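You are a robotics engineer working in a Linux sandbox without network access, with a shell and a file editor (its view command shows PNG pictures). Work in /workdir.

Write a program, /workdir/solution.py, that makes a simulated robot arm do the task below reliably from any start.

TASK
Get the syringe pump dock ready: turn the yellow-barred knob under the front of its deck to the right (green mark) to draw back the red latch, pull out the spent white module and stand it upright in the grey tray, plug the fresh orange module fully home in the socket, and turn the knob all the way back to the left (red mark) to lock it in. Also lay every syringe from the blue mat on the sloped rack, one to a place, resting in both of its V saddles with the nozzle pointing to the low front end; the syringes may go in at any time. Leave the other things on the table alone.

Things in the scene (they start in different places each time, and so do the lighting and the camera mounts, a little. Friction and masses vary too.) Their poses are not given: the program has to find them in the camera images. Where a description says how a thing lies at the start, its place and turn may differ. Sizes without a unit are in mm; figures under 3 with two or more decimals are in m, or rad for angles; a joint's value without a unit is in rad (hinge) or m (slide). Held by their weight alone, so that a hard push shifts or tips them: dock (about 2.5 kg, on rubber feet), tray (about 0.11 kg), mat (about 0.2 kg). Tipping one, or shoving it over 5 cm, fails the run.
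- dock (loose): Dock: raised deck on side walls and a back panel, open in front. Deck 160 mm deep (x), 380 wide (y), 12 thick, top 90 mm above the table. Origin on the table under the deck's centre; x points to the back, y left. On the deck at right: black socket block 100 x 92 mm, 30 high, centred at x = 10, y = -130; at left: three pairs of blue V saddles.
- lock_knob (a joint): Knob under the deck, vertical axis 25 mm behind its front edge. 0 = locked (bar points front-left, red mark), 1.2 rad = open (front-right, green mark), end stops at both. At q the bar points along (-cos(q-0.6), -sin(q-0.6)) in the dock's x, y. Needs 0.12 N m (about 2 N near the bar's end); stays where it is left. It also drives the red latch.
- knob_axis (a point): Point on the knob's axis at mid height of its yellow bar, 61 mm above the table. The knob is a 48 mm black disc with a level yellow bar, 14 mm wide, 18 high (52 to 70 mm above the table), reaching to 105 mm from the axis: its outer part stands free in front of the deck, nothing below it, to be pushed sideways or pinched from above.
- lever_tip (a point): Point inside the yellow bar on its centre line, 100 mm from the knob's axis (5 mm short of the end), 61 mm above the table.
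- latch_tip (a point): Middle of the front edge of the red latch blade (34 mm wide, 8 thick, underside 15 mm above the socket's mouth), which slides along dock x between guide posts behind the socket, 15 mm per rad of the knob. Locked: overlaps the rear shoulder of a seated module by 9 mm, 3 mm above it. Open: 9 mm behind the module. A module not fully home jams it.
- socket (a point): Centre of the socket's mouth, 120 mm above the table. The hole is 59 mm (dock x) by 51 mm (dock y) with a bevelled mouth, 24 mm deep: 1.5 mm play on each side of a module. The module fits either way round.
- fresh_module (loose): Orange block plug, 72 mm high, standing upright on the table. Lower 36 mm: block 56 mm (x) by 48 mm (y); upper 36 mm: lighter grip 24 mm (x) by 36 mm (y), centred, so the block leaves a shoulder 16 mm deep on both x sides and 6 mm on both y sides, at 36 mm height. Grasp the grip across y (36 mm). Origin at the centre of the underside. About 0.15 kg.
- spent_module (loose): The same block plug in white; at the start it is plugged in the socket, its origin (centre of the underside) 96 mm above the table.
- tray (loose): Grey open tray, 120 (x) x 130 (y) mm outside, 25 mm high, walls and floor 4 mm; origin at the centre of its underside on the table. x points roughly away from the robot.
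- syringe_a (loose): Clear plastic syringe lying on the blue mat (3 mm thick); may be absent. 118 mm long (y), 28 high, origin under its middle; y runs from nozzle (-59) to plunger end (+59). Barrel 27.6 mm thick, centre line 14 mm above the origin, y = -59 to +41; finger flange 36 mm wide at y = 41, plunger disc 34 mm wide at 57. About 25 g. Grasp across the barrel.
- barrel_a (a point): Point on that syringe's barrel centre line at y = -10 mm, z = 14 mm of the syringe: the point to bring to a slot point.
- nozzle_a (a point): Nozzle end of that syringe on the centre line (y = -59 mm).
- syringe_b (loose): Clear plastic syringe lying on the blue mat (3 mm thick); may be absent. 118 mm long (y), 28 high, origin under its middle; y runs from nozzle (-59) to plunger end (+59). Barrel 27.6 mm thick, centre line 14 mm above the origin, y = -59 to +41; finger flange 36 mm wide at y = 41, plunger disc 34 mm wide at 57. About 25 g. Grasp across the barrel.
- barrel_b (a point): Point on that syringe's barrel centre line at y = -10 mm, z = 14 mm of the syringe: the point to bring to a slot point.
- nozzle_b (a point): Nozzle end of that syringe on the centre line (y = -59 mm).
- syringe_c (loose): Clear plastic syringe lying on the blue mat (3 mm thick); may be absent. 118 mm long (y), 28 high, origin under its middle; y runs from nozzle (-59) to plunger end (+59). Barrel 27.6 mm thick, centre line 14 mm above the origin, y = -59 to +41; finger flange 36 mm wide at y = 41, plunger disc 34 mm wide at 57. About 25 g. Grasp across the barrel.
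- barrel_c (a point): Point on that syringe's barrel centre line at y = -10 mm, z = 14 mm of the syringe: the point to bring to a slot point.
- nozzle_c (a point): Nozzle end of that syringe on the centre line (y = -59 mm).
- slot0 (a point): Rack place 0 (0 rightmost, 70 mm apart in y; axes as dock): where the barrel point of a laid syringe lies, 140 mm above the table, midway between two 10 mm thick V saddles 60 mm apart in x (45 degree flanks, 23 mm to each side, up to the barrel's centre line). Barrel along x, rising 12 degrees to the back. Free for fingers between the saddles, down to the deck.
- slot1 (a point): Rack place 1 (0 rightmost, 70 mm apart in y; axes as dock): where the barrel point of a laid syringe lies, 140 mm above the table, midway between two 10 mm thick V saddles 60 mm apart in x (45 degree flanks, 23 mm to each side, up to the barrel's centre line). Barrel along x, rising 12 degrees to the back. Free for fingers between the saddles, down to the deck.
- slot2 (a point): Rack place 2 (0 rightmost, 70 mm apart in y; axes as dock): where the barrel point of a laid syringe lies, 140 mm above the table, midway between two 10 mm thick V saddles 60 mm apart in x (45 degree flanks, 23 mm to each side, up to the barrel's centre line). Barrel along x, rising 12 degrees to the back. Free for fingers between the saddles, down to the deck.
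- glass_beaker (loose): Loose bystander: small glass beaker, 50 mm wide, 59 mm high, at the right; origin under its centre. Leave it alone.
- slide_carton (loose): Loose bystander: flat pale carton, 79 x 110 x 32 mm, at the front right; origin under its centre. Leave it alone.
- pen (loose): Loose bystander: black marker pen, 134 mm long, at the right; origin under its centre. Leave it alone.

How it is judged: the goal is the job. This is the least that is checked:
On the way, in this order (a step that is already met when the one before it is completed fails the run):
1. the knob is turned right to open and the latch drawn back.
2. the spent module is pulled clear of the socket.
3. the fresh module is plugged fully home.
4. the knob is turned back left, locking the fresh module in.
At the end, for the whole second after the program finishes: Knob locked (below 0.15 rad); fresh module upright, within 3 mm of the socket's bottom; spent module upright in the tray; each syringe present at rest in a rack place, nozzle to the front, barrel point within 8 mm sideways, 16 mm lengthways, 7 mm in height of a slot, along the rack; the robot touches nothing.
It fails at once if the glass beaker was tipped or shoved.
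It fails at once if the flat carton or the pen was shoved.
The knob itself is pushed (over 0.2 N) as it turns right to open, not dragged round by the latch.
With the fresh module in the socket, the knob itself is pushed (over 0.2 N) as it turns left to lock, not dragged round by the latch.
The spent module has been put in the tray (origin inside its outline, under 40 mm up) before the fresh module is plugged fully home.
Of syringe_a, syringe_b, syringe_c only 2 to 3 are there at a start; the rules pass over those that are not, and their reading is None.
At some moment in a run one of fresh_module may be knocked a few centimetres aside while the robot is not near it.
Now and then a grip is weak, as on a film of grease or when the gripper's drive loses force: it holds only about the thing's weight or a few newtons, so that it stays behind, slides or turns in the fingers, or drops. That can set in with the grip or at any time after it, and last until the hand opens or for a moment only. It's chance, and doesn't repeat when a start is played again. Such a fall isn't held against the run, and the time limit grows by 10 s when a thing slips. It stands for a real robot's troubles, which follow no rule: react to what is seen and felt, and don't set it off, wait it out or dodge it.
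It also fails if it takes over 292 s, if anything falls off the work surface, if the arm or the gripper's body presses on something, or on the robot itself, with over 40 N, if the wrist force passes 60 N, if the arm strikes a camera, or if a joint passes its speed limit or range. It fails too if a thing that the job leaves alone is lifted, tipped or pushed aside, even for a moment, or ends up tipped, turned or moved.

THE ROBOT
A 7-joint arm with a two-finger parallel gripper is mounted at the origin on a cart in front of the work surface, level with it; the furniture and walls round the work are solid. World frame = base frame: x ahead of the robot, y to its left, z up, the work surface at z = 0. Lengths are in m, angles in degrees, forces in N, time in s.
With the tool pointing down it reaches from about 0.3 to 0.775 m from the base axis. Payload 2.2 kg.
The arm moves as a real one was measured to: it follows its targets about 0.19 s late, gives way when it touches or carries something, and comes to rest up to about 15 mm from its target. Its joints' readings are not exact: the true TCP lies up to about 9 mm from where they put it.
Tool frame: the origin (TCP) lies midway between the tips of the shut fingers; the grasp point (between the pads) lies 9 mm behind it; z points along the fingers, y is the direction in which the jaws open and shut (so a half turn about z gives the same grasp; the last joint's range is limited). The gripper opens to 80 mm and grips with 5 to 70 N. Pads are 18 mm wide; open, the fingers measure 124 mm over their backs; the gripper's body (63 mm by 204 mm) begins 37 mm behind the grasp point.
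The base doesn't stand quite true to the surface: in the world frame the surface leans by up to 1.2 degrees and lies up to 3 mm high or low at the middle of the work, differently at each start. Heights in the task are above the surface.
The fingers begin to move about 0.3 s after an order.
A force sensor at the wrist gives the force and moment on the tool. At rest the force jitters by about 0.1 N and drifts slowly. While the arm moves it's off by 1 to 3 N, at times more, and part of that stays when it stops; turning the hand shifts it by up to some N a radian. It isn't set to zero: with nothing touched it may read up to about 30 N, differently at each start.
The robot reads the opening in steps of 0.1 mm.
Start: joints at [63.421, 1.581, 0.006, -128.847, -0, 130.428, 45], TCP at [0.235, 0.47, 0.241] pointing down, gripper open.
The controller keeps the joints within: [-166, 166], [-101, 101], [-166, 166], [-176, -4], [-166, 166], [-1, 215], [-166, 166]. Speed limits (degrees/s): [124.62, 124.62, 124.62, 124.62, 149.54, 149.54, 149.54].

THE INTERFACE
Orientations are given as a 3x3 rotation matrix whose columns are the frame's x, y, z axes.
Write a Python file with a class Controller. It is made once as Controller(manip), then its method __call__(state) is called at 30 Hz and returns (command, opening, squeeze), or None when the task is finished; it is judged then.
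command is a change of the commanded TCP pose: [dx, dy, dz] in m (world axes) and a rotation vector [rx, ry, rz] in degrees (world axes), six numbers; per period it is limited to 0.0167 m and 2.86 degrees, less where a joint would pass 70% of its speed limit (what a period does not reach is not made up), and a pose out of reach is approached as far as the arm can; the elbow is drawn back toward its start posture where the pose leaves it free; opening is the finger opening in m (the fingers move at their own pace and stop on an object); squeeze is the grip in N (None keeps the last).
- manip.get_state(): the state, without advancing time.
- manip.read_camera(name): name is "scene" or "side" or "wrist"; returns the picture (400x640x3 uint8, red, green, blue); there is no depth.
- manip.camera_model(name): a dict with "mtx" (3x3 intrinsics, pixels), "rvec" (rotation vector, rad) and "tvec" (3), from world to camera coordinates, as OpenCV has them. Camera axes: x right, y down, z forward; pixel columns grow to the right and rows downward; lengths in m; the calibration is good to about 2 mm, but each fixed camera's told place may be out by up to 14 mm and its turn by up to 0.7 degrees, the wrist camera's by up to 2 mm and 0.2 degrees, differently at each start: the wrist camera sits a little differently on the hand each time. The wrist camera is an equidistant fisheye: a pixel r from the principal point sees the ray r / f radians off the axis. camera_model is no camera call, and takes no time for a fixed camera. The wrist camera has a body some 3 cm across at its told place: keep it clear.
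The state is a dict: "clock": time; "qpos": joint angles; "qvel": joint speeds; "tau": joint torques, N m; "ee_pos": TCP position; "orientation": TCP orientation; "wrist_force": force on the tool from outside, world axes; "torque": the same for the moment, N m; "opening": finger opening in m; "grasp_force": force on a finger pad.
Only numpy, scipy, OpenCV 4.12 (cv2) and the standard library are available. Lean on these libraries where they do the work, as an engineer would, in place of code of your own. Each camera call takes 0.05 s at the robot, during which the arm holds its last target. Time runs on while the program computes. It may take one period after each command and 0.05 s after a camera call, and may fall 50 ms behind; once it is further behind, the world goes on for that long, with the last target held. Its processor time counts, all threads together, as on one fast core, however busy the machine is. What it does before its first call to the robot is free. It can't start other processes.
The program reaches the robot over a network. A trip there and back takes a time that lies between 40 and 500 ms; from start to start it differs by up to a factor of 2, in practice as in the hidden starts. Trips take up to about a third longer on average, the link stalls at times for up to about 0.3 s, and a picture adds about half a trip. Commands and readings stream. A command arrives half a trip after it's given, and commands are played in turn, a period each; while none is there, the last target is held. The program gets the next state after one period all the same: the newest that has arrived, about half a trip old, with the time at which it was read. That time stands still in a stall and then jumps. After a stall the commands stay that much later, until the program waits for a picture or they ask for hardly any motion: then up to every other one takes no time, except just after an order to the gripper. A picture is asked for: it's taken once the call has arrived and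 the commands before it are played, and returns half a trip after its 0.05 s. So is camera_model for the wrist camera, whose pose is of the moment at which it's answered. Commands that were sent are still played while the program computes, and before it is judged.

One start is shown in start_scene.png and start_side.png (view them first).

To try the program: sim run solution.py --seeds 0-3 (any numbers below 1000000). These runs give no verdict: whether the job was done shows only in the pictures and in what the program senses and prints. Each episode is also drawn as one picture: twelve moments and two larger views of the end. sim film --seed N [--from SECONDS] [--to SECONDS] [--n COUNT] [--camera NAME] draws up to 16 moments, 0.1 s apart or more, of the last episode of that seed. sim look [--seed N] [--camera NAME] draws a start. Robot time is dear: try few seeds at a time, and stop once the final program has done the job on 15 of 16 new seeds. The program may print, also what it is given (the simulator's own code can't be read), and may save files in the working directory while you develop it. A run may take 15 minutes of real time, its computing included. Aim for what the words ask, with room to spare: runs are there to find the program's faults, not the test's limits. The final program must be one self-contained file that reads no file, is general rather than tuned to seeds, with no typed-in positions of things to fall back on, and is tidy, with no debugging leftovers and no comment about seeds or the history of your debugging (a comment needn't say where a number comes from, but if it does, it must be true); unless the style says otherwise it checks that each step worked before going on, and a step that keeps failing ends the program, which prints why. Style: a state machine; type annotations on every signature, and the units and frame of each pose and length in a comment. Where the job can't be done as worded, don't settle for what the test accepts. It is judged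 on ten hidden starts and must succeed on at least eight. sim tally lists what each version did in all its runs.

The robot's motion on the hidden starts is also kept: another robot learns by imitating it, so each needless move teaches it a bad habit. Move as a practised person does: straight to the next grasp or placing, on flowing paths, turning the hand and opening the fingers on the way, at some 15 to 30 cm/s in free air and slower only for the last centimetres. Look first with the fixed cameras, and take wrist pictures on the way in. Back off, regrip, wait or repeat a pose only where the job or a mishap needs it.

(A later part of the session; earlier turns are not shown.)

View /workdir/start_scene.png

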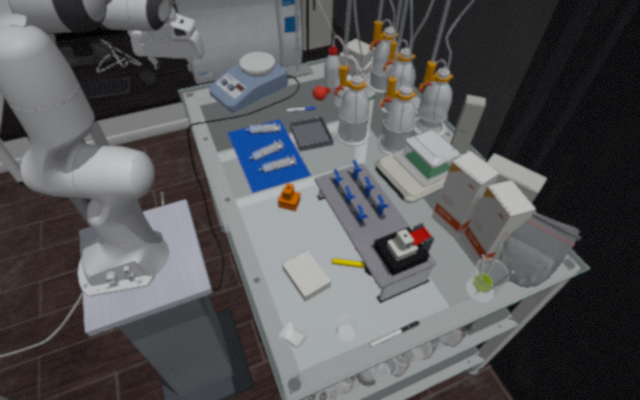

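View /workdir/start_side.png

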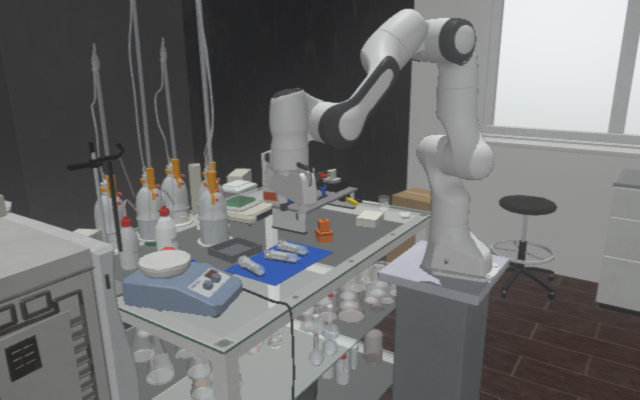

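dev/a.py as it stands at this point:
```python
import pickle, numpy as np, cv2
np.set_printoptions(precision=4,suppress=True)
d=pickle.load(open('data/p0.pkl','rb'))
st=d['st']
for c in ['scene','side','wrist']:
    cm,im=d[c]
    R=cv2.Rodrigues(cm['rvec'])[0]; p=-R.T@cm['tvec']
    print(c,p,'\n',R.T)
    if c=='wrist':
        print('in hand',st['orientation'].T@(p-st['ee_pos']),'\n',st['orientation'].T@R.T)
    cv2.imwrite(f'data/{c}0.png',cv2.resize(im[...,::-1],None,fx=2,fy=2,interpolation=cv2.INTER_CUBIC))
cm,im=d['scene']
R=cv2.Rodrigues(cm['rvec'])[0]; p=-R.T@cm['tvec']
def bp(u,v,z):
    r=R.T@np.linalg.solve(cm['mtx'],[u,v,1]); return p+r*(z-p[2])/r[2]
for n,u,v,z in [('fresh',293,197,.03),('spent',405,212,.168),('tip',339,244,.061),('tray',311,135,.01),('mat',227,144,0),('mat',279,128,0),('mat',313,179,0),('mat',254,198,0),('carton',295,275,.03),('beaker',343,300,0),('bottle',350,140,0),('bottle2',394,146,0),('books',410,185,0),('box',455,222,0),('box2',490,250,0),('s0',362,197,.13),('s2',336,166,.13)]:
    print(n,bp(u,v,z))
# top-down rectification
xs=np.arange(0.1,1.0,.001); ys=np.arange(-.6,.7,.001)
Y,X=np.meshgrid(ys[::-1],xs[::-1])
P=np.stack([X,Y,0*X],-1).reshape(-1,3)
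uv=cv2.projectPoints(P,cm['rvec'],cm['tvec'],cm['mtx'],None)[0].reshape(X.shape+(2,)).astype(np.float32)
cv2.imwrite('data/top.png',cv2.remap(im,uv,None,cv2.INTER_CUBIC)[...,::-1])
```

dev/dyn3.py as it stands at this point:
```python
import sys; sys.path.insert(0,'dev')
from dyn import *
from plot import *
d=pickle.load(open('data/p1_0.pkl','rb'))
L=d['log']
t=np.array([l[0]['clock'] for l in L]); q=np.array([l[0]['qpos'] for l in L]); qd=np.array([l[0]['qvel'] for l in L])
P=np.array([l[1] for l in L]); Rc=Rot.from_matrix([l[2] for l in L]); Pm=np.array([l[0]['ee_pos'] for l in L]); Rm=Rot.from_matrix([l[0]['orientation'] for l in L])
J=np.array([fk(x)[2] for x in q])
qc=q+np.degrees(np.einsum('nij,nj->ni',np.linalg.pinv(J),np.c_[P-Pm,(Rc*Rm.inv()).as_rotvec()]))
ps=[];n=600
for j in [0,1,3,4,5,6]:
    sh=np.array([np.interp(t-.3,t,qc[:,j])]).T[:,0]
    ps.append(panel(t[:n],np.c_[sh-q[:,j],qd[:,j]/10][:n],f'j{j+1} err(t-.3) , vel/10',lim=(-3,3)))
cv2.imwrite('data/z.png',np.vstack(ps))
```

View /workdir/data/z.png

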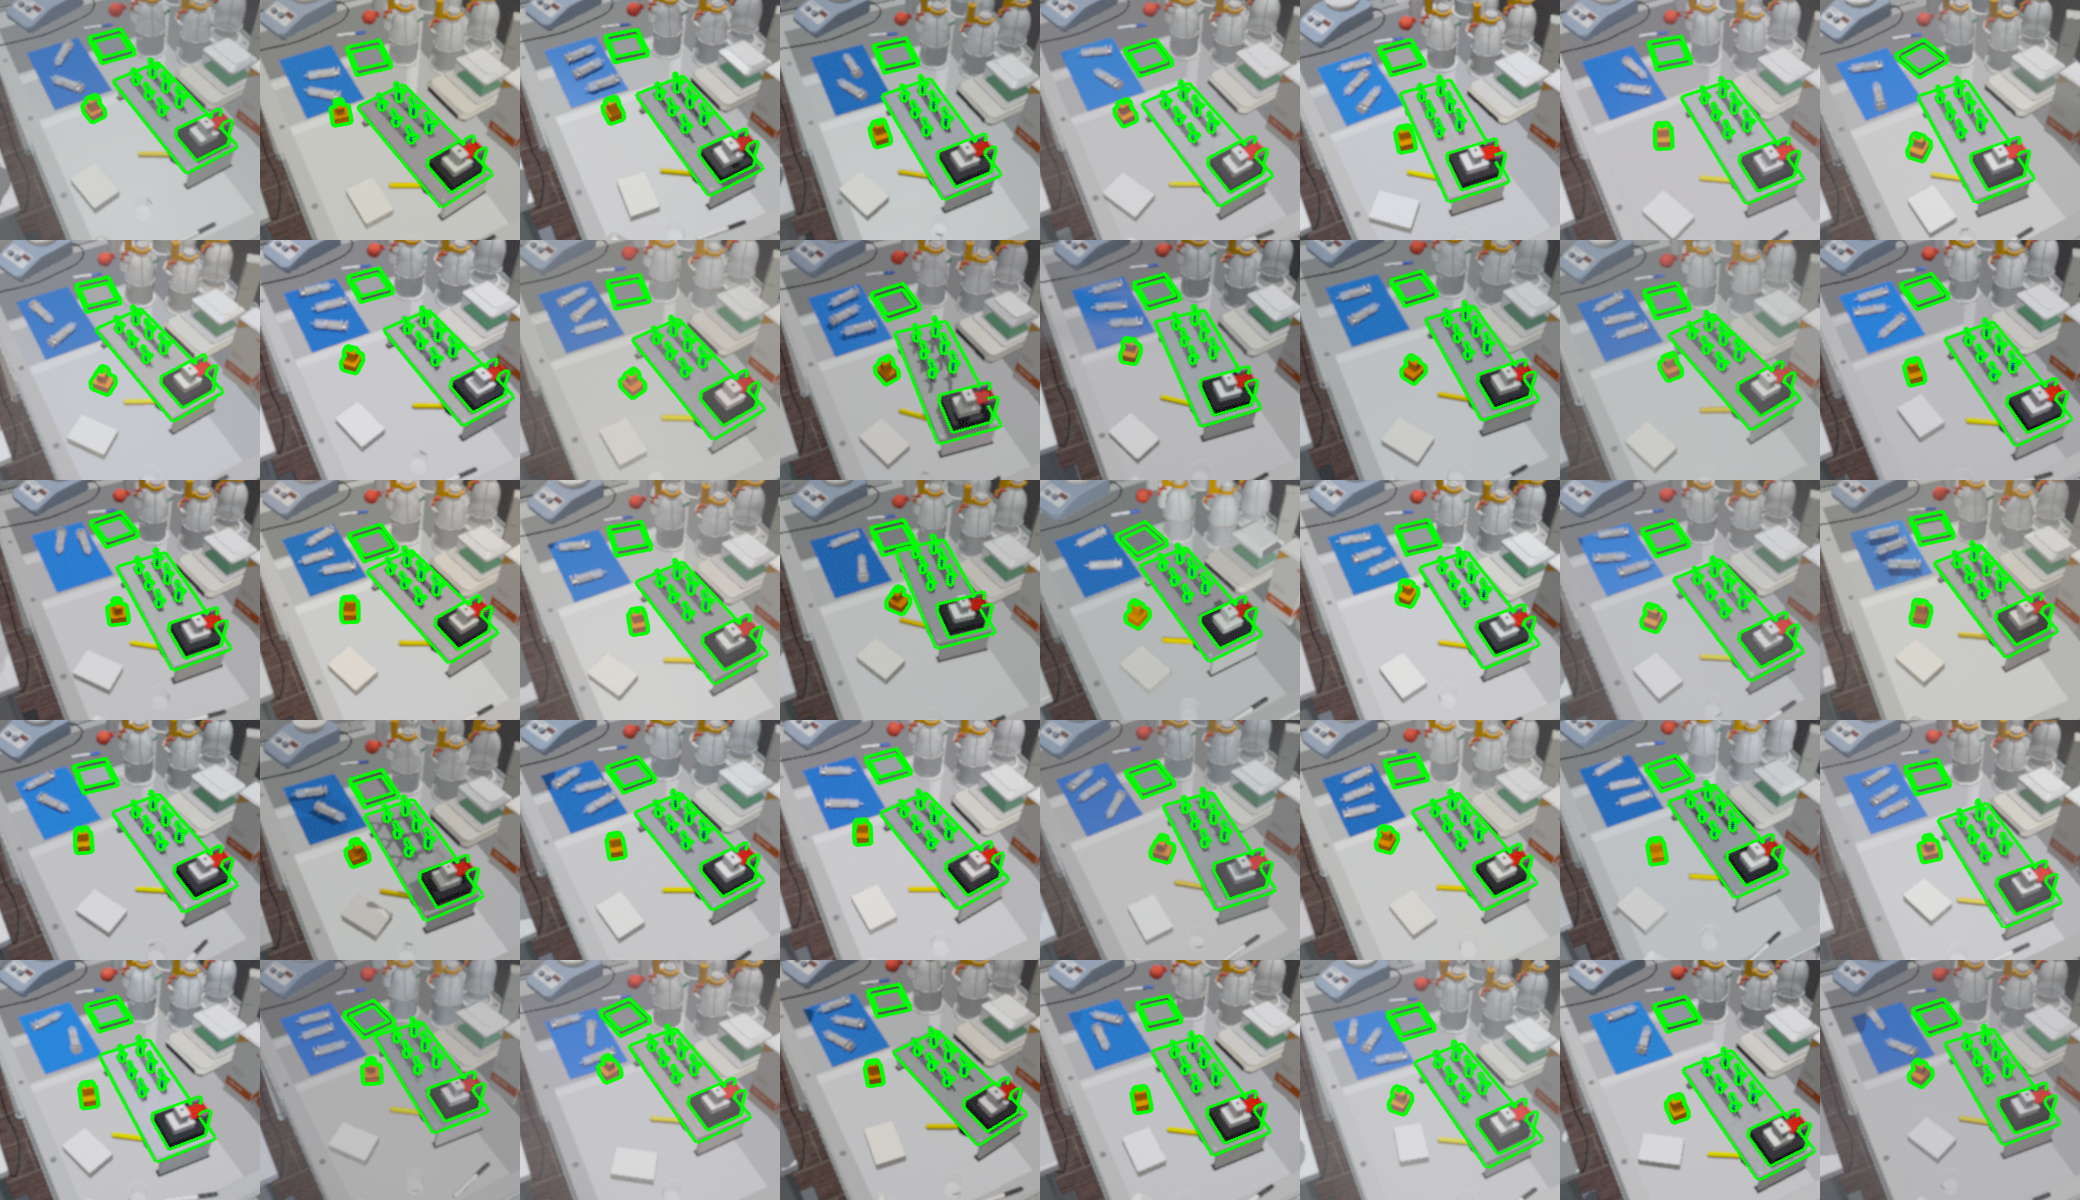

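```bash
cd /workdir; python3 - <<'E'
import pickle,numpy as np
L=pickle.load(open('data/p1_0.pkl','rb'))['log']
i=[k for k,l in enumerate(L) if l[3]==0][0]
print([(round(l[0]['clock']-L[i][0]['clock'],2),round(l[0]['opening']*1e3,1),round(l[0]['grasp_force'],1)) for l in L[i:i+100:3]])
E
cat > src/40_arm.py <<'E'
# -------------------------------------------------------------------------------------- motion

PERIOD = 1 / 30        # s
ARM_LAG = 0.19         # s by which the arm follows its targets
FREE_SPEED = 0.28      # m/s
NEAR_SPEED = 0.11      # m/s, within a few centimetres of things
TOUCH_SPEED = 0.035    # m/s, into contact
ACCELERATION = 0.6     # m/s^2
TURN_LENGTH = 0.0038   # m of travel that take as long as one degree of turn
BUMP_FORCE = 25.0      # N; more than this is a collision
PAD_DEPTH = 0.009      # m from the TCP back to the grasp point
# Hand yaw less the hand's bearing from the base (degrees) that keeps the last joint in range.
YAW_RANGE = (-114.0, 205.0)
DOWNWARD = np.diag([1.0, -1.0, -1.0, 1.0])  # tool frame of a hand that points straight down


class Mishap(Exception):
    """A step did not work; the message says how."""


def hand_at(aim: Aim) -> Pose:
    """World pose of the TCP (m) for an aim."""
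    return pose_of(aim[:3], *aim[3:]) @ DOWNWARD


def aim_for(hand: Pose) -> Aim:
    """Aim for a world pose of the TCP (m), its yaw on the side that the last joint can reach."""
    yaw, pitch, roll = Rotation.from_matrix((hand @ DOWNWARD)[:3, :3]).as_euler("ZYX", degrees=True)
    middle = np.degrees(np.arctan2(hand[1, 3], hand[0, 3])) + np.mean(YAW_RANGE)
    return np.r_[hand[:3, 3], middle + (yaw - middle + 180) % 360 - 180, pitch, roll]


def yaw_excess(aim: Aim) -> float:
    """Degrees by which an aim overturns the last joint; tilting the hand uses up some of its range."""
    turn = aim[3] - np.degrees(np.arctan2(aim[1], aim[0]))
    spare = 0.5 * max(np.hypot(aim[4], aim[5]) - 15, 0)
    return float(max(YAW_RANGE[0] + spare - turn, turn - YAW_RANGE[1] + spare, 0))


def raised(aim: Aim, height: float) -> Aim:
    """The aim moved up by a height (m)."""
    return aim + [0, 0, height, 0, 0, 0]


def backed_off(aim: Aim, distance: float) -> Aim:
    """The aim drawn back along the fingers by a distance (m)."""
    return aim - np.r_[hand_at(aim)[:3, 2] * distance, 0, 0, 0]


def leg(start: Aim, end: Aim, speed: float) -> Path:
    """Straight path at up to `speed` (m/s)."""
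    return np.c_[np.linspace(start, end, 8), np.full(8, speed)]


def arch(start: Aim, end: Aim, top: float, bulge: float = 0.0) -> Path:
    """Path that sets off and arrives vertically, drawn towards z = `top` (m), and bowed
    towards the robot by `bulge` (m). The hand turns as it travels."""
    u = np.linspace(0, 1, 41)
    across = u * u * (3 - 2 * u)
    aims = start + across[:, None] * (end - start)
    aims[:, 2] = (1 - u) ** 3 * start[2] + 3 * u * (1 - u) * top + u ** 3 * end[2]
    aims[:, 0] -= bulge * np.sin(np.pi * across) ** 2
    return np.c_[aims, np.full(len(u), FREE_SPEED)]


def approach(start: Aim, end: Aim, slow: float = 0.012) -> Path:
    """Path that lines up early, comes straight in, and takes the last `slow` metres gently."""
    depth = max((end[:3] - start[:3]) @ hand_at(end)[:3, 2], slow * 1.5)
    lined_up = backed_off(end, max(0.6 * depth, slow * 1.2))
    near = backed_off(end, slow)
    return np.vstack([leg(start, lined_up, NEAR_SPEED), leg(lined_up, near, NEAR_SPEED), leg(near, end, TOUCH_SPEED)])


def timed(path: Path) -> Array:
    """Aims along a path, one per period: corners rounded, from rest to rest."""
    scale = np.r_[1, 1, 1, [TURN_LENGTH] * 3]
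    length = np.r_[0, np.cumsum(np.linalg.norm(np.diff(path[:, :6], axis=0) * scale, axis=1) + 1e-9)]
    marks = np.linspace(0, length[-1], int(length[-1] / MM) + 5)
    pitch = marks[1]
    dense = make_interp_spline(length, path, k=1)(marks)
    pad = min(12, len(marks) - 1)
    mirrored = np.pad(dense[:, :6], ((pad, pad), (0, 0)), "reflect", reflect_type="odd")
    aims = gaussian_filter1d(mirrored, pad / 3, axis=0, truncate=3)[pad:-pad]
    bend = np.linalg.norm(np.gradient(np.gradient(aims * scale, pitch, axis=0), pitch, axis=0), axis=1)
    squares = np.minimum(dense[:, 6] ** 2, ACCELERATION / (bend + 1e-6))
    squares[[0, -1]] = 0
    ramp = 2 * ACCELERATION * marks
    squares = np.minimum(np.minimum.accumulate(squares - ramp) + ramp,
                         np.minimum.accumulate((squares + ramp)[::-1])[::-1] - ramp)
    speeds = np.sqrt(np.maximum(squares, 0))
    times = np.r_[0, np.cumsum(2 * pitch / (speeds[1:] + speeds[:-1]))]
    return make_interp_spline(times, aims, k=1)(np.linspace(0, times[-1], int(times[-1] / PERIOD) + 2)[1:])


class Arm:
    """Streams commands so that the TCP follows aims, and watches the grip and the wrist force."""

    def __init__(self, manip: Any) -> None:
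        self.manip = manip
        self.state: dict[str, Any] = manip.get_state()
        self.aim = aim_for(self.hand)
        self.sent = self.aim.copy()      # the commanded pose, as an aim
        self.bias = np.zeros(6)          # added to the aim to make up for friction and load
        self.history: deque[Array] = deque(maxlen=45)  # clock (s) and commanded pose
        self.opening = 0.08              # m, as ordered
        self.squeeze = 20.0              # N
        self.held_width: float | None = None  # m, while something is gripped
        self.tare: Array = self.state["wrist_force"].copy()  # N, world frame
        self.forces: deque[Array] = deque([self.tare], maxlen=3)
        model = manip.camera_model("wrist")
        asked, self.state = self.state["clock"], manip.get_state()
        self.trip = float(np.clip(self.state["clock"] - asked, 0.05, 0.25))  # s, network round trip
        self.wrist_matrix: Array = model["mtx"]
        self.wrist_mount = inv(self.hand) @ camera_pose(model)  # camera in the tool frame, m

    @property
    def hand(self) -> Pose:
        """World pose of the TCP (m) as the joints read."""
        pose = pose_of(self.state["ee_pos"])
        pose[:3, :3] = self.state["orientation"]
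        return pose

    @property
    def measured(self) -> Aim:
        """Where the hand is, as an aim."""
        aim = aim_for(self.hand)
        aim[3] += 360 * round((self.aim[3] - aim[3]) / 360)
        return aim

    @property
    def force(self) -> Array:
        """Force on the tool since it was last tared (N, world frame)."""
        return np.mean(self.forces, 0) - self.tare

    def observe(self, state: dict[str, Any]) -> None:
        """Take in a new reading."""
        self.state = state
        self.forces.append(state["wrist_force"])

    def zero_force(self) -> None:
        """Take the present force as that of touching nothing."""
        self.tare = np.mean(self.forces, 0)

    def correct(self) -> None:
        """Disturbance observer: move the bias towards what the arm falls short of its delayed commands."""
        if len(self.history) < 2:
            return
        past = np.array(self.history)
        moments = self.state["clock"] - self.trip - ARM_LAG - PERIOD + np.linspace(-0.12, 0.12, 5)
        delayed = np.array([np.interp(moments, past[:, 0], column) for column in past[:, 1:].T])
        # The shortfall along a fast axis is mostly error in the delay, so it is not believed.
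        rates = np.ptp(delayed, axis=1) / 0.24 * np.r_[1, 1, 1, [TURN_LENGTH] * 3]
        belief = 1 / (1 + (rates / 0.02) ** 2 + (np.linalg.norm(rates) / 0.15) ** 4)
        limit = np.r_[[0.015] * 3, [3.0] * 3]
        shortfall = np.clip(delayed.mean(1) - self.measured, -limit, limit)
        self.bias += PERIOD / 0.22 * belief * (shortfall - self.bias)

    def tick(self, aim: Aim, free: bool = True, guarded: bool = True) -> Steps[None]:
        """One period towards an aim. Only a `free` hand, touching nothing, has its error corrected."""
        if free:
            self.correct()
        self.history.append(np.r_[self.state["clock"] - 1e-4, self.sent])
        change = aim + self.bias - self.sent
        change /= max(1, np.linalg.norm(change[:3]) / 0.016, np.abs(change[3:]).sum() / 4, np.linalg.norm(change[3:]) / 2.7)
        turn = hand_at(self.sent + change)[:3, :3] @ hand_at(self.sent)[:3, :3].T
        self.aim, self.sent = aim, self.sent + change
        yield np.r_[change[:3], Rotation.from_matrix(turn).as_rotvec(degrees=True)], self.opening, self.squeeze
        if self.held_width is not None and self.state["opening"] < self.held_width - 0.006:
            raise Mishap("it slipped out of the fingers")
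        if guarded and np.linalg.norm(self.force) > BUMP_FORCE:
            raise Mishap("the hand ran into something")

    def follow(self, path: Path, until: Callable[[], bool] | None = None, free: bool = True,
               guarded: bool = True) -> Steps[bool]:
        """Follow a path; stop early, and return True, when `until` holds."""
        for aim in timed(path):
            yield from self.tick(aim, free, guarded)
            if until is not None and until():
                return True
        return False

    def hold(self, longest: float, until: Callable[[], bool] | None = None, free: bool = True) -> Steps[bool]:
        """Keep the aim for up to `longest` seconds; return True as soon as `until` holds."""
        for _ in range(round(longest / PERIOD)):
            if until is not None and until():
                return True
            yield from self.tick(self.aim, free)
        return False

    def is_calm(self) -> bool:
        """Whether the hand has about arrived, and moves too slowly to spoil a picture's pose."""
        return bool(np.abs(self.state["qvel"]).max() < 6 and np.linalg.norm(self.measured[:3] - self.aim[:3]) < 0.015)

    def give_way(self) -> None:
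        """Aim at where the hand is, so that it stops pressing."""
        self.aim = self.measured

    def move_fingers(self, opening: float, free: bool = False) -> Steps[float]:
        """Order an opening (m) and wait until the fingers have reached it or stopped; return the opening."""
        self.held_width, self.opening = None, opening
        start, readings = self.state["opening"], deque([(self.state["clock"], self.state["opening"])], maxlen=4)

        def stopped() -> bool:
            now = self.state["opening"]
            if self.state["clock"] > readings[-1][0]:
                readings.append((self.state["clock"], now))
            still = len(readings) == 4 and abs(now - readings[0][1]) < 0.0004
            return abs(now - opening) < 0.003 or (still and abs(now - start) > 0.002)

        yield from self.hold(2.0, stopped, free)
        return float(self.state["opening"])

    def wrist_view(self) -> View:
        """Picture from the wrist camera, posed by the reading that comes back with it."""
        image = self.manip.read_camera("wrist")
        self.observe(self.manip.get_state())
        return View(image, self.wrist_matrix, self.hand @ self.wrist_mount, self.hand, self.state["opening"])

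    def fixed_view(self, name: str) -> View:
        """Picture from a fixed camera."""
        model = self.manip.camera_model(name)
        return View(self.manip.read_camera(name), model["mtx"], camera_pose(model))


def camera_pose(model: dict[str, Array]) -> Pose:
    """World pose (m) of a camera from its OpenCV model."""
    pose = pose_of(model["tvec"])
    pose[:3, :3] = cv2.Rodrigues(np.asarray(model["rvec"], float))[0]
    return inv(pose)

E
cat > src/00_head.py <<'E'
"""Service the syringe pump dock: swap its module, lock it in, and lay the syringes on the rack.

Things are found by fitting the outlines of their known shapes to the pictures: roughly with the
scene camera, then with the wrist camera on the way in. A state machine (Controller) does the job;
each state is a generator that yields one command per period and returns the next state.

Conventions: a Pose is a 4 x 4 matrix with its shift in m. An Aim is a target for the TCP in the
world frame: x, y, z in m, then yaw, pitch, roll in degrees, all zero for a hand that points down
with its camera away from the robot. A Path has rows of an Aim and a speed limit in m/s.
"""
from __future__ import annotations

from collections import Counter, deque
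from collections.abc import Callable, Generator, Sequence
from dataclasses import dataclass
from enum import Enum, auto
from functools import cached_property, lru_cache
from itertools import product
from typing import Any, TypeVar

import cv2
import numpy as np
from numpy.linalg import inv
from numpy.typing import ArrayLike, NDArray
from scipy.interpolate import make_interp_spline
from scipy.ndimage import gaussian_filter1d
from scipy.spatial.transform import Rotation

Array = NDArray[Any]
Pose = Aim = Path = NDArray[np.float64]
Command = tuple[Array, float, float]  # change of pose (m, degrees; world axes), opening (m), squeeze (N)
Result = TypeVar("Result")
Steps = Generator[Command, None, Result]

MM = 0.001  # m

E
cat >> src/20_shapes.py <<'E'
# Coarse solids for keeping clear (mm, each in its thing's frame).
DOCK_HULL = Shape([box((0, 0, 45), (160, 380, 90)), box((10, -130, 105), (100, 92, 30)),
                   box((72, -130, 121), (52, 54, 62)), box((-30, 70, 113), (14, 188, 46)),
                   box((28, 70, 119), (14, 188, 58))], 0.05)
SYRINGE_HULL = Shape([box((-9, 0, 0), (100, 28, 28)), box((49, 0, 0), (20, 37, 30))], 0.015)
MODULE_HULL = Shape([box((0, 0, 18), (56, 48, 36)), box((0, 0, 54), (24, 36, 36))], 0.015)
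TABLE_HULL = Shape([box((0, 0, -50), (2000, 2000, 100))], 1.0)
# Tall glassware stands behind the tray; the hand stays out of that space.
BEHIND_TRAY = Shape([box((165, -25, 175), (200, 250, 350))], 1.0)

E
cat > src/50_task.py <<'E'
# ------------------------------------------------------------------------------------- the job

MAX_TRIES = 5           # mishaps with one thing, or with the knob, before the program gives up
CLEARANCE = 0.025       # m kept from things while travelling
MODULE_GRASP_HEIGHT = 0.058  # m above a module's underside
PUSH_RADIUS = 0.090     # m from the knob's axis at which the shut fingers push the bar
PUSH_HEIGHT = 0.054     # m above the table, of the TCP
PUSH_LEAD = 0.22        # rad by which the fingers' centre trails the bar they touch


class State(Enum):
    """The states of the job, in their usual order."""
    SURVEY = auto()
    OPEN_KNOB = auto()
    PICK_SPENT = auto()
    STOW_SPENT = auto()
    PICK_FRESH = auto()
    PLUG_FRESH = auto()
    LOCK_KNOB = auto()
    PICK_SYRINGE = auto()
    LAY_SYRINGE = auto()
    INSPECT = auto()
    RECOVER = auto()
    DONE = auto()
    FAILED = auto()


@dataclass(eq=False)
class Thing:
    """Something to be moved: its shapes, where it was last seen (world frame, m), and whether it
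    has been put where it belongs."""
    name: str
    shape: Shape
    hull: Shape
    pose: Pose
    placed: bool = False


@dataclass
class Grasp:
    """A way to take a thing: the TCP in the thing's frame (m), the width gripped (m), and a cost
    in degrees of needless turning."""
    hand: Pose
    width: float
    cost: float = 0.0


def pinch(point: Sequence[float], yaw: float, pitch: float = 0.0, roll: float = 0.0) -> Pose:
    """TCP pose that puts the pads on a point (m) from above, turned in degrees; frame of the point."""
    return pose_of(point, yaw, pitch, roll) @ DOWNWARD @ pose_of((0, 0, PAD_DEPTH))


def levelled(pose: Pose) -> Pose:
    """The pose rolled about its x axis until its y axis is level and its z axis points up."""
    return pose_of(pose[:3, 3], heading(pose), -np.degrees(np.arcsin(np.clip(pose[2, 0], -1, 1))))


class Controller:
    """The state machine."""

    def __init__(self, manip: Any) -> None:
        self.arm = Arm(manip)
        self.dock = np.eye(4)        # world frame, m
        self.tray = np.eye(4)        # world frame, m
        self.knob = 0.0              # rad
        self.spent = Thing("spent module", SPENT, MODULE_HULL, np.eye(4))
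        self.fresh = Thing("fresh module", FRESH, MODULE_HULL, np.eye(4))
        self.syringes: list[Thing] = []
        self.thing: Thing | None = None   # what is being worked on
        self.grip: Pose | None = None     # the held thing in the tool frame, m
        self.scene_shift = np.zeros(3)    # m, world frame: corrects what the scene camera finds
        self.way_out = 0.0                # m that the hand must back off before it can travel
        self.mishaps: Counter[str] = Counter()
        self.steps = self.run()

    def __call__(self, state: dict[str, Any]) -> Command | None:
        self.arm.observe(state)
        return next(self.steps, None)

    def run(self) -> Steps[None]:
        """Run the states until the job is done or a step keeps failing."""
        handlers: dict[State, Callable[[], Steps[State]]] = {
            State.SURVEY: self.survey, State.OPEN_KNOB: self.open_knob, State.PICK_SPENT: self.pick_spent,
            State.STOW_SPENT: self.stow_spent, State.PICK_FRESH: self.pick_fresh,
            State.PLUG_FRESH: self.plug_fresh, State.LOCK_KNOB: self.lock_knob,
            State.PICK_SYRINGE: self.pick_syringe, State.LAY_SYRINGE: self.lay_syringe,
            State.INSPECT: self.inspect, State.RECOVER: self.recover}
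        state = State.SURVEY
        while state in handlers:
            print(f"{self.arm.state['clock']:5.1f} s {state.name}")
            try:
                state = yield from handlers[state]()
            except Mishap as mishap:
                subject = self.thing.name if self.thing else "dock"
                print(f"{self.arm.state['clock']:5.1f} s {subject}: {mishap}")
                self.mishaps[subject] += 1
                state = State.FAILED if self.mishaps[subject] >= MAX_TRIES else State.RECOVER
        print(f"{self.arm.state['clock']:5.1f} s {state.name}")

    # ---- what is known of the scene

    @property
    def things(self) -> list[Thing]:
        return [self.spent, self.fresh, *self.syringes]

    def table_at(self, point: Array) -> float:
        """World z (m) of the table under a world point, from the plane the dock stands on."""
        normal, origin = self.dock[:3, 2], self.dock[:3, 3]
        return float(origin[2] - normal[:2] @ (point[:2] - origin[:2]) / normal[2])

    def on_table(self, pose: Pose, height: float = 0.0) -> Pose:
        """The world pose set square on the table, its origin `height` (m) above it."""
        local = inv(self.dock) @ pose
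        return self.dock @ pose_of((*local[:2, 3], height), heading(local))

    def in_the_way(self, but: Thing | None = None) -> list[Placed]:
        """Everything that can hide things in a picture."""
        return [(thing.hull, thing.pose) for thing in self.things if thing is not but]

    def clearance(self, aims: Array, but: Thing | None = None) -> Array:
        """Distance (m) of the hand, its camera and what it holds from everything else, at each aim."""
        gripper = gripper_shape(round(self.arm.opening / MM / 2) * 2)
        underside = np.linspace((0, -0.1, -0.046), (0, 0.1, -0.046), 14)
        camera = self.arm.wrist_mount[:3, 3] + 0.017 * np.vstack([np.eye(3), -np.eye(3)])
        probes = [gripper.points, underside, camera]
        if self.thing is not None and self.grip is not None:
            probes.append(carry(self.grip, self.thing.hull.points))
            but = self.thing
        points = np.vstack([carry(hand_at(aim), np.vstack(probes)) for aim in aims])
        solids = [(DOCK_HULL, self.dock), (BAR, self.dock @ bar_pose(self.knob)), (TRAY, self.tray),
                  (BEHIND_TRAY, pose_of(self.tray[:3, 3])), *self.in_the_way(but)]
        distances = np.min([shape.distance(carry(inv(pose), points)) for shape, pose in solids], 0)
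        return distances.reshape(len(aims), -1).min(1)

    # ---- looking

    def look(self) -> Steps[View]:
        """Wrist picture as soon as the hand is calm; the force is zeroed, as nothing is touched."""
        yield from self.arm.hold(1.0, self.arm.is_calm)
        view = self.arm.wrist_view()
        self.arm.zero_force()
        return view

    def see_dock(self, view: View) -> None:
        """Refine the dock's pose from a wrist picture."""
        others = self.in_the_way()
        fit = fit_pose([view], DOCK, self.dock, (8, 8, 6, 0.7, 0.7, 1.5), (12, 6, 3, 2), others)
        if fit.support < 0.6:
            poses = [self.dock @ pose_of(yaw=turn) for turn in range(-6, 7, 2)]
            found = slide_search(view, DOCK, poses, self.dock[2, 3] + 0.1, (0.05, 0.05), 0.003, others)
            fits = [fit_pose([view], DOCK, rough.pose, (10, 10, 10, 1, 1, 2), (12, 6, 3, 2), others) for rough in found[:2]]
            fit = best_fit([fit, *fits], 0.45)
        if fit is None:
            raise Mishap("the wrist camera does not find the dock")
        self.dock = fit.pose

    def see_knob(self, view: View) -> None:
        """Measure the knob's angle from its bar."""
        angles = np.arange(-0.15, KNOB_OPEN + 0.16, 0.01)
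        across = [(-radius, side, 0.064) for radius in np.arange(0.045, 0.1, 0.005) for side in (-0.005, 0, 0.005)]
        pixels = view.project(np.array([carry(self.dock @ bar_pose(angle), across) for angle in angles]))
        yellow = colour_score(to_hsv(sample(view.image, pixels)), Tone.YELLOW).mean(1)
        if yellow.max() < 0.1:
            raise Mishap("the knob's bar cannot be seen")
        self.knob = float(np.average(angles, weights=np.maximum(yellow - 0.6 * yellow.max(), 0)))

    def see_thing(self, view: View, thing: Thing, reach: float = 0.025) -> None:
        """Find a resting thing within `reach` (m) of where it should be, turned a little at most."""
        others = [(DOCK_HULL, self.dock), *self.in_the_way(thing)]
        leeway = (10, 10, 6, 1, 1, 8)
        fit = fit_pose([view], thing.shape, thing.pose, leeway, (14, 8, 4, 2, 2), others)
        if fit.support < 0.8:
            turns = range(0, 360, 10) if thing.shape is SYRINGE else range(0, 180, 12)
            poses = [shifted(pose_of(yaw=turn) @ shifted(thing.pose, -thing.pose[:3, 3]), thing.pose[:3, 3]) for turn in turns]
            level = carry(thing.pose, thing.hull.points.mean(0))[2]
            found = slide_search(view, thing.shape, poses, level, (reach, reach), 0.0015, others)
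            fits = [fit_pose([view], thing.shape, rough.pose, leeway, (8, 4, 2, 2), others) for rough in found[:4]]
            fit = best_fit([fit, *fits], 0.55)
        if fit is None:
            raise Mishap("it is not where it was expected")
        thing.pose = fit.pose

    def see_grip(self, view: View) -> None:
        """Measure how the held thing sits in the fingers, where it may have slid or turned."""
        thing = self.thing
        leeway = (5, 2, 5, 0.7, 6, 0.7)
        fit = fit_pose([view], thing.shape, view.hand @ self.grip, leeway, (10, 6, 3, 2, 2))
        if fit.support < 0.6:
            pivot = pose_of((0, 0, -PAD_DEPTH))
            guesses = [view.hand @ pivot @ pose_of((0, 0, drop), pitch=turn) @ inv(pivot) @ self.grip
                       for drop in (0, 0.008) for turn in range(-60, 61, 12)]
            fit = best_fit([fit] + [fit_pose([view], thing.shape, guess, leeway, (14, 7, 3, 2)) for guess in guesses], 0.45)
        if fit is None:
            raise Mishap("it cannot be made out in the fingers")
        self.grip = inv(view.hand) @ fit.pose
        thing.pose = fit.pose

    # ---- moving

    def route(self, goal: Aim, opening: float | None = None) -> Path:
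        """The lowest arch to a goal that clears everything, after backing off from the last step."""
        if opening is not None:
            self.arm.opening = opening
        start = raised(self.arm.aim, self.way_out) if self.grip is not None else backed_off(self.arm.aim, self.way_out)
        first, last = self.clearance(np.array([start, goal]))
        best, best_margin = None, -np.inf
        for rise, bulge in sorted(product(np.arange(0, 0.21, 0.03), (0, 0.04, 0.08)), key=sum):
            path = arch(start, goal, max(start[2], goal[2]) + rise, bulge)
            aims = path[2:-2:3, :6]
            from_start, from_goal = (np.linalg.norm(aims[:, :2] - end[:2], axis=1) for end in (start, goal))
            needed = np.minimum(CLEARANCE, np.minimum(first + 0.3 * from_start, last + 0.3 * from_goal) - 0.003)
            margin = (self.clearance(aims) - needed).min()
            if margin > best_margin + MM:
                best, best_margin = path, margin
            if margin >= 0:
                break
        self.way_out = 0.0
        return np.vstack([leg(self.arm.aim, start, NEAR_SPEED), best])

    def pressed(self, force: float) -> Callable[[], bool]:
        """Test for the hand being pushed up by more than a force (N)."""
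        return lambda: self.arm.force[2] > force

    def choose_grasp(self, thing: Thing, grasps: Sequence[Grasp]) -> tuple[Grasp, float]:
        """The grasp that needs the least turning and leaves room for the hand, and its cost."""
        best, best_cost = grasps[0], np.inf
        aims = [aim_for(thing.pose @ grasp.hand) for grasp in grasps]
        costs = [grasp.cost + abs(aim[3] - self.arm.aim[3]) + 100 * yaw_excess(aim) for grasp, aim in zip(grasps, aims)]
        for index in np.argsort(costs):
            if costs[index] >= best_cost:
                break
            room = self.clearance(np.array([aims[index], backed_off(aims[index], 0.025)]), thing).min()
            cost = costs[index] + 60 * max(0.008 - room, 0) / MM
            if cost < best_cost:
                best, best_cost = grasps[index], cost
        return best, best_cost

    def take(self, thing: Thing, grasp: Grasp, squeeze: float) -> Steps[None]:
        """Come in to a grasp, close the fingers and check the width gripped."""
        arm = self.arm
        self.way_out = 0.04
        if (yield from arm.follow(approach(arm.aim, aim_for(thing.pose @ grasp.hand)), self.pressed(9))):
            raise Mishap("the fingers landed on something")
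        arm.squeeze, arm.opening = squeeze, 0.0
        yield from arm.hold(0.3)
        width = yield from arm.move_fingers(0.0)
        if abs(width - grasp.width) > 0.004:
            raise Mishap(f"the fingers closed to {width / MM:.0f} mm, not {grasp.width / MM:.0f} mm")
        arm.held_width = width
        # The jaws have centred and squared the thing; its place along the other axes is as seen.
        slip = twist_between(thing.pose @ grasp.hand, arm.hand) * [1, 0, 1, 0, 1, 0]
        self.grip = inv(twisted(grasp.hand, slip))

    def let_go(self, opening: float) -> Steps[View]:
        """Open the fingers, and take a picture of how the thing has come to rest."""
        self.thing.pose = self.arm.hand @ self.grip
        yield from self.arm.move_fingers(opening)
        self.grip, self.way_out = None, 0.03
        return self.arm.wrist_view()

    def pusher(self, angle: float, height: float = PUSH_HEIGHT) -> Aim:
        """Aim of the shut fingers on their circle about the knob, at a knob angle (rad) and a height (m)."""
        point = carry(bar_pose(angle), (-PUSH_RADIUS, 0, height))
        return aim_for(self.dock @ pose_of(point) @ DOWNWARD)

    def push_knob(self, way_in: Path, stop: float) -> Steps[None]:
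        """Come down beside the bar, sweep it round until its end stop (rad) is felt, and check its angle."""
        arm, sense = self.arm, np.sign(stop - KNOB_OPEN / 2)
        self.way_out = 0.03
        if (yield from arm.follow(way_in, lambda: arm.aim[2] < self.dock[2, 3] + 0.11 and arm.force[2] > 9)):
            raise Mishap("the fingers landed on something")
        angles = np.linspace(self.knob - sense * (PUSH_LEAD + 0.13), stop - sense * (PUSH_LEAD - 0.2), 40)
        speeds = np.interp(sense * (stop - angles) - PUSH_LEAD, (-0.03, 0.25), (0.015, NEAR_SPEED))
        onward = unit(self.pusher(angles[-1])[:3] - self.pusher(angles[-2])[:3])
        yield from arm.follow(np.c_[[self.pusher(angle) for angle in angles], speeds],
                              lambda: -arm.force @ onward > 5.5, free=False)
        yield from arm.follow(leg(arm.aim, arm.aim - np.r_[onward * 0.008, 0, 0, 0], NEAR_SPEED), free=False)
        self.see_knob(arm.wrist_view())
        if abs(self.knob - stop) > 0.11:
            raise Mishap(f"the knob stopped at {self.knob:.2f} rad")

    # ---- states

    def survey(self) -> Steps[State]:
        """Find everything with the scene camera."""
        view = self.arm.fixed_view("scene")
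        dock = find_dock(view)
        tray = dock and find_tray(view, dock.pose)
        fresh, syringes = find_fresh(view, 0.0), find_syringes(view, 0.0)
        if not (dock and tray and fresh and syringes):
            raise Mishap("the scene camera does not show everything")
        self.dock, self.tray, self.fresh.pose, self.spent.pose = dock.pose, tray.pose, fresh.pose, dock.pose @ SEAT
        self.syringes = [Thing(f"syringe {number}", SYRINGE, SYRINGE_HULL, fit.pose) for number, fit in enumerate(syringes, 1)]
        yield from self.arm.follow(self.route(self.pusher(-PUSH_LEAD - 0.13, 0.18), opening=0.0))
        view = yield from self.look()
        self.see_dock(view)
        self.see_knob(view)
        self.scene_shift = (self.dock[:3, 3] - dock.pose[:3, 3]) * [1, 1, 0]
        self.spent.pose = self.dock @ SEAT
        self.tray = self.on_table(shifted(self.tray, self.scene_shift))
        self.fresh.pose = self.on_table(shifted(self.fresh.pose, self.scene_shift))
        for syringe in self.syringes:
            syringe.pose = self.on_table(shifted(syringe.pose, self.scene_shift), SYRINGE_ON_MAT)
        return State.OPEN_KNOB

    def open_knob(self) -> Steps[State]:
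        """Push the bar to the right."""
        self.thing = None
        yield from self.push_knob(approach(self.arm.aim, self.pusher(self.knob - PUSH_LEAD - 0.13), 0.004), KNOB_OPEN)
        return State.PICK_SPENT

    def module_grasps(self) -> list[Grasp]:
        """Grasps across the grip of an upright module."""
        return [Grasp(pinch((0, 0, MODULE_GRASP_HEIGHT + rise), yaw, pitch), 0.036, 3 * abs(pitch) + 10 * rise / MM)
                for yaw in (0, 180) for rise in (0, 0.004) for pitch in (0, -15, 15)]

    def pick_spent(self) -> Steps[State]:
        """Take the spent module."""
        thing = self.thing = self.spent
        grasp, _ = self.choose_grasp(thing, self.module_grasps())
        yield from self.arm.follow(self.route(backed_off(aim_for(thing.pose @ grasp.hand), 0.06), opening=0.06))
        view = yield from self.look()
        self.see_dock(view)
        thing.pose = fit_pose([view], SPENT, self.dock @ SEAT, (1, 1, 0.5, 0.3, 0.3, 1), (6, 3, 2), [(DOCK, self.dock)]).pose
        yield from self.take(thing, grasp, 45)
        self.way_out = 0.045
        return State.STOW_SPENT

    def tray_spot(self) -> Pose:
        """World pose (m) for the held module in the tray that leaves the hand the most room."""
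        spots = [self.tray @ pose_of((x, y, TRAY_FLOOR), yaw) for x, y in ((-0.008, 0), (-0.008, 0.015))
                 for yaw in range(0, 360, 15)]
        aims = np.array([aim_for(spot @ inv(self.grip)) for spot in spots])
        costs = np.abs(aims[:, 3] - self.arm.aim[3]) + 100 * np.array([yaw_excess(aim) for aim in aims])
        room = self.clearance(aims + [0, 0, 0.004, 0, 0, 0])
        return spots[np.argmin(costs + 30 * np.maximum(0.016 - room, 0) / MM)]

    def stow_spent(self) -> Steps[State]:
        """Stand the held spent module in the tray."""
        arm, thing = self.arm, self.spent
        spot = inv(self.tray) @ self.tray_spot()
        yield from arm.follow(self.route(raised(aim_for(self.tray @ spot @ inv(self.grip)), 0.06)))
        view = yield from self.look()
        self.see_grip(view)
        others = [(DOCK_HULL, self.dock), *self.in_the_way()]
        found = slide_search(view, TRAY, [self.tray @ pose_of(yaw=turn) for turn in (-6, -3, 0, 3, 6)],
                             self.tray[2, 3] + 0.015, (0.025, 0.025), 0.0015, others)
        fit = best_fit([fit_pose([view], TRAY, rough.pose, (8, 8, 5, 0.7, 0.7, 4), (6, 4, 2), others) for rough in found[:2]], 0.4)
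        if fit is not None:
            self.tray = fit.pose
        yield from self.set_down(self.tray @ spot)
        view = yield from self.let_go(0.06)
        self.see_thing(view, thing)
        local = inv(self.tray) @ thing.pose
        if lean(local) > 8 or np.abs(local[:2, 3]).max() > 0.035 or local[2, 3] > 0.016:
            raise Mishap("it does not stand in the tray")
        thing.placed = True
        return State.PICK_FRESH

    def set_down(self, pose: Pose) -> Steps[None]:
        """Lower the held thing to a world pose (m), and on until it is felt to rest on something."""
        arm = self.arm
        goal = aim_for(pose @ inv(self.grip))
        near = raised(goal, 0.012)
        path = np.vstack([leg(arm.aim, raised(goal, 0.035), NEAR_SPEED), leg(raised(goal, 0.035), near, NEAR_SPEED),
                          leg(near, goal, TOUCH_SPEED), leg(goal, raised(goal, -0.018), TOUCH_SPEED / 2)])
        yield from arm.follow(path, lambda: arm.force[2] > (3.0 if arm.aim[2] < near[2] - 0.006 else 8.0))
        arm.aim = np.r_[arm.aim[:2], arm.measured[2], arm.aim[3:]]

    def pick_fresh(self) -> Steps[State]:
        """Take the fresh module, looking for it again as it may have been knocked aside."""
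        thing = self.thing = self.fresh
        fit = find_fresh(self.arm.fixed_view("scene"), 0.0)
        if fit is not None:
            thing.pose = self.on_table(shifted(fit.pose, self.scene_shift))
        grasps = self.module_grasps()
        for grasp in grasps:
            grasp.cost += 1.1 * abs(aim_for(thing.pose @ grasp.hand)[3] - heading(self.dock))
        grasp, _ = self.choose_grasp(thing, grasps)
        yield from self.arm.follow(self.route(backed_off(aim_for(thing.pose @ grasp.hand), 0.07), opening=0.06))
        self.see_thing((yield from self.look()), thing, 0.07)
        grasp, _ = self.choose_grasp(thing, self.module_grasps())
        yield from self.take(thing, grasp, 45)
        self.way_out = 0.015
        return State.PLUG_FRESH

    def seat_aim(self) -> Aim:
        """Aim that has the held module fully home, whichever way round turns the hand less."""
        aims = [aim_for(self.dock @ SEAT @ pose_of(yaw=yaw) @ inv(self.grip)) for yaw in (0, 180)]
        return min(aims, key=lambda aim: abs(aim[3] - heading(self.dock)))

    def plug_fresh(self) -> Steps[State]:
        """Line the held fresh module up with the socket and press it home."""
        arm, thing = self.arm, self.fresh
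        yield from arm.follow(self.route(raised(self.seat_aim(), SOCKET_DEPTH + 0.035)))
        view = yield from self.look()
        self.see_grip(view)
        self.see_dock(view)
        home = self.seat_aim()
        upward = np.r_[self.dock[:3, 2], 0, 0, 0]

        def offset() -> Array:
            """The module's underside from the seat: m, dock axes."""
            return carry(inv(self.dock @ SEAT), (arm.hand @ self.grip)[:3, 3])

        yield from arm.follow(approach(arm.aim, home + upward * (SOCKET_DEPTH + 0.004), 0.008))
        yield from arm.hold(1.5, lambda: np.abs(offset()[:2]).max() < 0.001)
        self.way_out = 0.04
        arm.zero_force()
        yield from arm.follow(leg(arm.aim, home - upward * 0.02, TOUCH_SPEED), self.pressed(9), free=False)
        yield from arm.hold(0.2, free=False)
        if offset()[2] > 0.004:
            raise Mishap(f"it jammed {offset()[2] / MM:.0f} mm from home")
        arm.aim = np.r_[arm.aim[:2], arm.measured[2], arm.aim[3:]]
        view = yield from self.let_go(0.06)
        thing.placed = True
        return State.LOCK_KNOB

    def lock_knob(self) -> Steps[State]:
        """Push the bar back to the left."""
        self.thing = None
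        beside = self.pusher(self.knob + PUSH_LEAD + 0.13)
        above = raised(beside, 0.04)
        way_in = self.route(above, opening=0.06)
        yield from self.arm.follow(np.vstack([way_in, approach(above, beside, 0.004)]), lambda: self.shut_when_clear())
        yield from self.push_knob(leg(self.arm.aim, beside, NEAR_SPEED), 0.0)
        return State.PICK_SYRINGE

    def shut_when_clear(self) -> bool:
        if self.arm.aim[2] > self.dock[2, 3] + 0.165:
            self.arm.opening = 0.0
        return False

    def rack_aim(self, place: int, grip: Pose) -> Aim:
        """Aim that lays a syringe, held as `grip` (tool frame, m), in a rack place with the jaws level."""
        unrolled = DOWNWARD @ levelled(DOWNWARD @ grip)
        return aim_for(self.dock @ RACK_PLACES[place] @ inv(unrolled))

    def free_place(self) -> int:
        """The next rack place: the farthest of those needed, so that no syringe is carried over another."""
        taken = {self.rack_place(syringe) for syringe in self.syringes if syringe.placed}
        return min(set(range(3 - len(self.syringes), 3)) - taken or set(range(3)) - taken)

    def rack_place(self, syringe: Thing) -> int | None:
        """The place in which a syringe lies as it should, if any."""
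        for place, pose in enumerate(RACK_PLACES):
            local = inv(self.dock @ pose) @ syringe.pose
            if (np.abs(local[:3, 3]) < (0.013, 0.006, 0.006)).all() and local[0, 0] > np.cos(np.radians(7)):
                return place
        return None

    def syringe_grasps(self, syringe: Thing) -> list[Grasp]:
        """Grasps across the barrel, costed with the turn on to the rack."""
        grasps, upright = [], inv(syringe.pose) @ levelled(syringe.pose)
        for yaw, roll, along in product((0, 180), (0, -12, 12, -24, 24), (-0.004, -0.014, 0.002)):
            hand = upright @ pinch((along, 0, 0.001 + abs(roll) * 0.00015), yaw, 0, roll)
            laid = self.rack_aim(self.free_place(), inv(hand))
            turning = abs(aim_for(syringe.pose @ hand)[3] - laid[3]) + abs(laid[3] - heading(self.dock))
            grasps.append(Grasp(hand, 0.0276, turning + 30 * yaw_excess(laid) + 0.2 * yaw + 3 * abs(roll) + 3 * abs(along + 0.004) / MM))
        return grasps

    def pick_syringe(self) -> Steps[State]:
        """Take the handiest syringe that is not yet on the rack."""
        self.arm.opening, shut = 0.05, self.arm.opening
        options = [(*self.choose_grasp(syringe, self.syringe_grasps(syringe)), syringe)
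                   for syringe in self.syringes if not syringe.placed]
        grasp, _, thing = min(options, key=lambda option: option[1])
        self.thing = thing
        yield from self.arm.follow(self.route(backed_off(aim_for(thing.pose @ grasp.hand), 0.07)))
        self.see_thing((yield from self.look()), thing)
        grasp, _ = self.choose_grasp(thing, self.syringe_grasps(thing))
        yield from self.take(thing, grasp, 20)
        self.way_out = 0.02
        return State.LAY_SYRINGE

    def lay_syringe(self) -> Steps[State]:
        """Lay the held syringe in the next rack place."""
        arm, thing, place = self.arm, self.thing, self.free_place()
        yield from arm.follow(self.route(backed_off(self.rack_aim(place, self.grip), 0.05)))
        view = yield from self.look()
        self.see_grip(view)
        self.see_dock(view)
        yield from arm.follow(approach(arm.aim, self.rack_aim(place, self.grip)), self.pressed(5))
        yield from arm.hold(0.2)
        view = yield from self.let_go(0.05)
        thing.pose = fit_pose([view], SYRINGE, thing.pose, (8, 3, 3, 1, 3, 3), (12, 6, 3, 2), [(DOCK, self.dock)]).pose
        thing.placed = True
        return State.INSPECT if all(syringe.placed for syringe in self.syringes) else State.PICK_SYRINGE

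    def inspect(self) -> Steps[State]:
        """Lift the hand clear and check the whole dock once more."""
        yield from self.arm.follow(leg(self.arm.aim, backed_off(self.arm.aim, 0.09), FREE_SPEED))
        view = yield from self.look()
        self.see_dock(view)
        return State.DONE

    def recover(self) -> Steps[State]:
        yield from self.arm.hold(0.1)
        return State.FAILED
E
cat > dev/hooks.py <<'E'

# ---- dev hooks
import pickle as _pk, time as _tm, os as _os, traceback as _tb
_LOG=dict(views=[],fits=[],ticks=[],msgs=[])
_View=View; _fit=fit_pose; _C=Controller
_NAMES={id(v):k for k,v in list(globals().items()) if isinstance(v,Shape)}
def _vid(v):
    for i,w in enumerate(_LOG['views']):
        if w[0] is v.image: return i
def _wrap(f):
    def g(self,*a):
        v=f(self,*a); _LOG['views'].append((v.image,v.matrix,v.pose,v.hand,v.opening,self.state['clock'],np.abs(self.state['qvel']).max())); return v
    return g
Arm.wrist_view=_wrap(Arm.wrist_view); Arm.fixed_view=_wrap(Arm.fixed_view)
def fit_pose(views,shape,guess,*a,**k):
    r=_fit(views,shape,guess,*a,**k); _LOG['fits'].append((_vid(views[0]),_NAMES.get(id(shape)),guess,r.pose,r.support)); return r
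_print=print
def print(*a):
    _LOG['msgs'].append(' '.join(map(str,a))); _print(*a)
class Controller(_C):
    def __call__(self,st):
        t=_tm.process_time()
        try: r=super().__call__(st)
        except Exception:
            print(_tb.format_exc()); r=None
        a=self.arm
        _LOG['ticks'].append(np.r_[st['clock'],a.aim,a.measured,a.bias,a.force,st['opening'],st['grasp_force'],_tm.process_time()-t,st['qpos'],st['torque'],st['wrist_force']])
        if r is None or st['clock']>285:
            _LOG['end']=dict(dock=self.dock,tray=self.tray,things=[(t.name,t.pose) for t in self.things],trip=a.trip)
            n=f"/workdir/data/run_{int(_tm.time()*1000)%10**9}_{_os.getpid()}.pkl"; _pk.dump(_LOG,open(n,'wb')); _print('log',n); return None
        return r
E
cat > build.sh <<'E'
cd /workdir; python3 - <<'P'
import glob
s='\n'.join(open(f).read().strip('\n')+'\n\n' for f in sorted(glob.glob('src/*.py'))).rstrip('\n')+'\n'
open('solution.py','w').write(s); open('dev/logged.py','w').write(s+open('dev/hooks.py').read())
P
E
sh build.sh; time sim run dev/logged.py --seeds 0
```

```text
[(0.0, 80.0, 0.0), (0.35, 80.0, 0.0), (0.47, 80.0, 0.0), (0.57, 80.0, 0.0), (0.67, 79.6, 0.0), (0.76, 73.1, 0.0), (0.84, 65.1, 0.0), (0.84, 65.1, 0.0), (1.07, 42.7, 0.0), (1.16, 33.6, 0.0), (1.27, 22.7, 0.0), (1.36, 13.6, 0.0), (1.47, 3.1, 0.0), (1.56, 0.5, 0.0), (1.67, 0.5, 0.0), (1.76, 0.5, 0.0), (1.86, 0.5, 0.0), (2.75, 0.5, 0.0), (2.75, 0.5, 0.0), (3.0, 0.5, 0.0), (3.1, 0.8, 0.0), (3.19, 7.4, 0.0), (3.29, 17.0, 0.0), (3.39, 26.9, 0.0), (3.48, 33.9, 0.0), (3.59, 35.8, 0.0), (3.68, 35.9, 0.0), (3.79, 35.9, 0.0), (3.88, 36.1, 0.0), (4.46, 36.1, 0.0), (4.48, 36.1, 0.0), (4.48, 36.1, 0.0), (4.77, 36.4, 0.0), (4.86, 43.0, 0.0)]
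seed 0: ran (32.51 s, 0.42 s of it while the program computed)
  peaks (forces smoothed over 0.04 s; joint_speed as a share of its limit): {'wrist_N': 16.06, 'joint_speed': 0.33}
  printed:
      0.1 s SURVEY
      4.9 s OPEN_KNOB
      8.3 s PICK_SPENT
     12.2 s STOW_SPENT
     19.9 s PICK_FRESH
     25.1 s PLUG_FRESH
     30.8 s fresh module: it jammed 25 mm from home
     30.8 s RECOVER
     31.0 s FAILED
    log /workdir/data/run_216416288_2305.pkl
seed 0 drawn, picture: /workdir/pics/film_4_0.png
1 run

real	1m30.845s
user	0m0.047s
sys	0m0.008s
```

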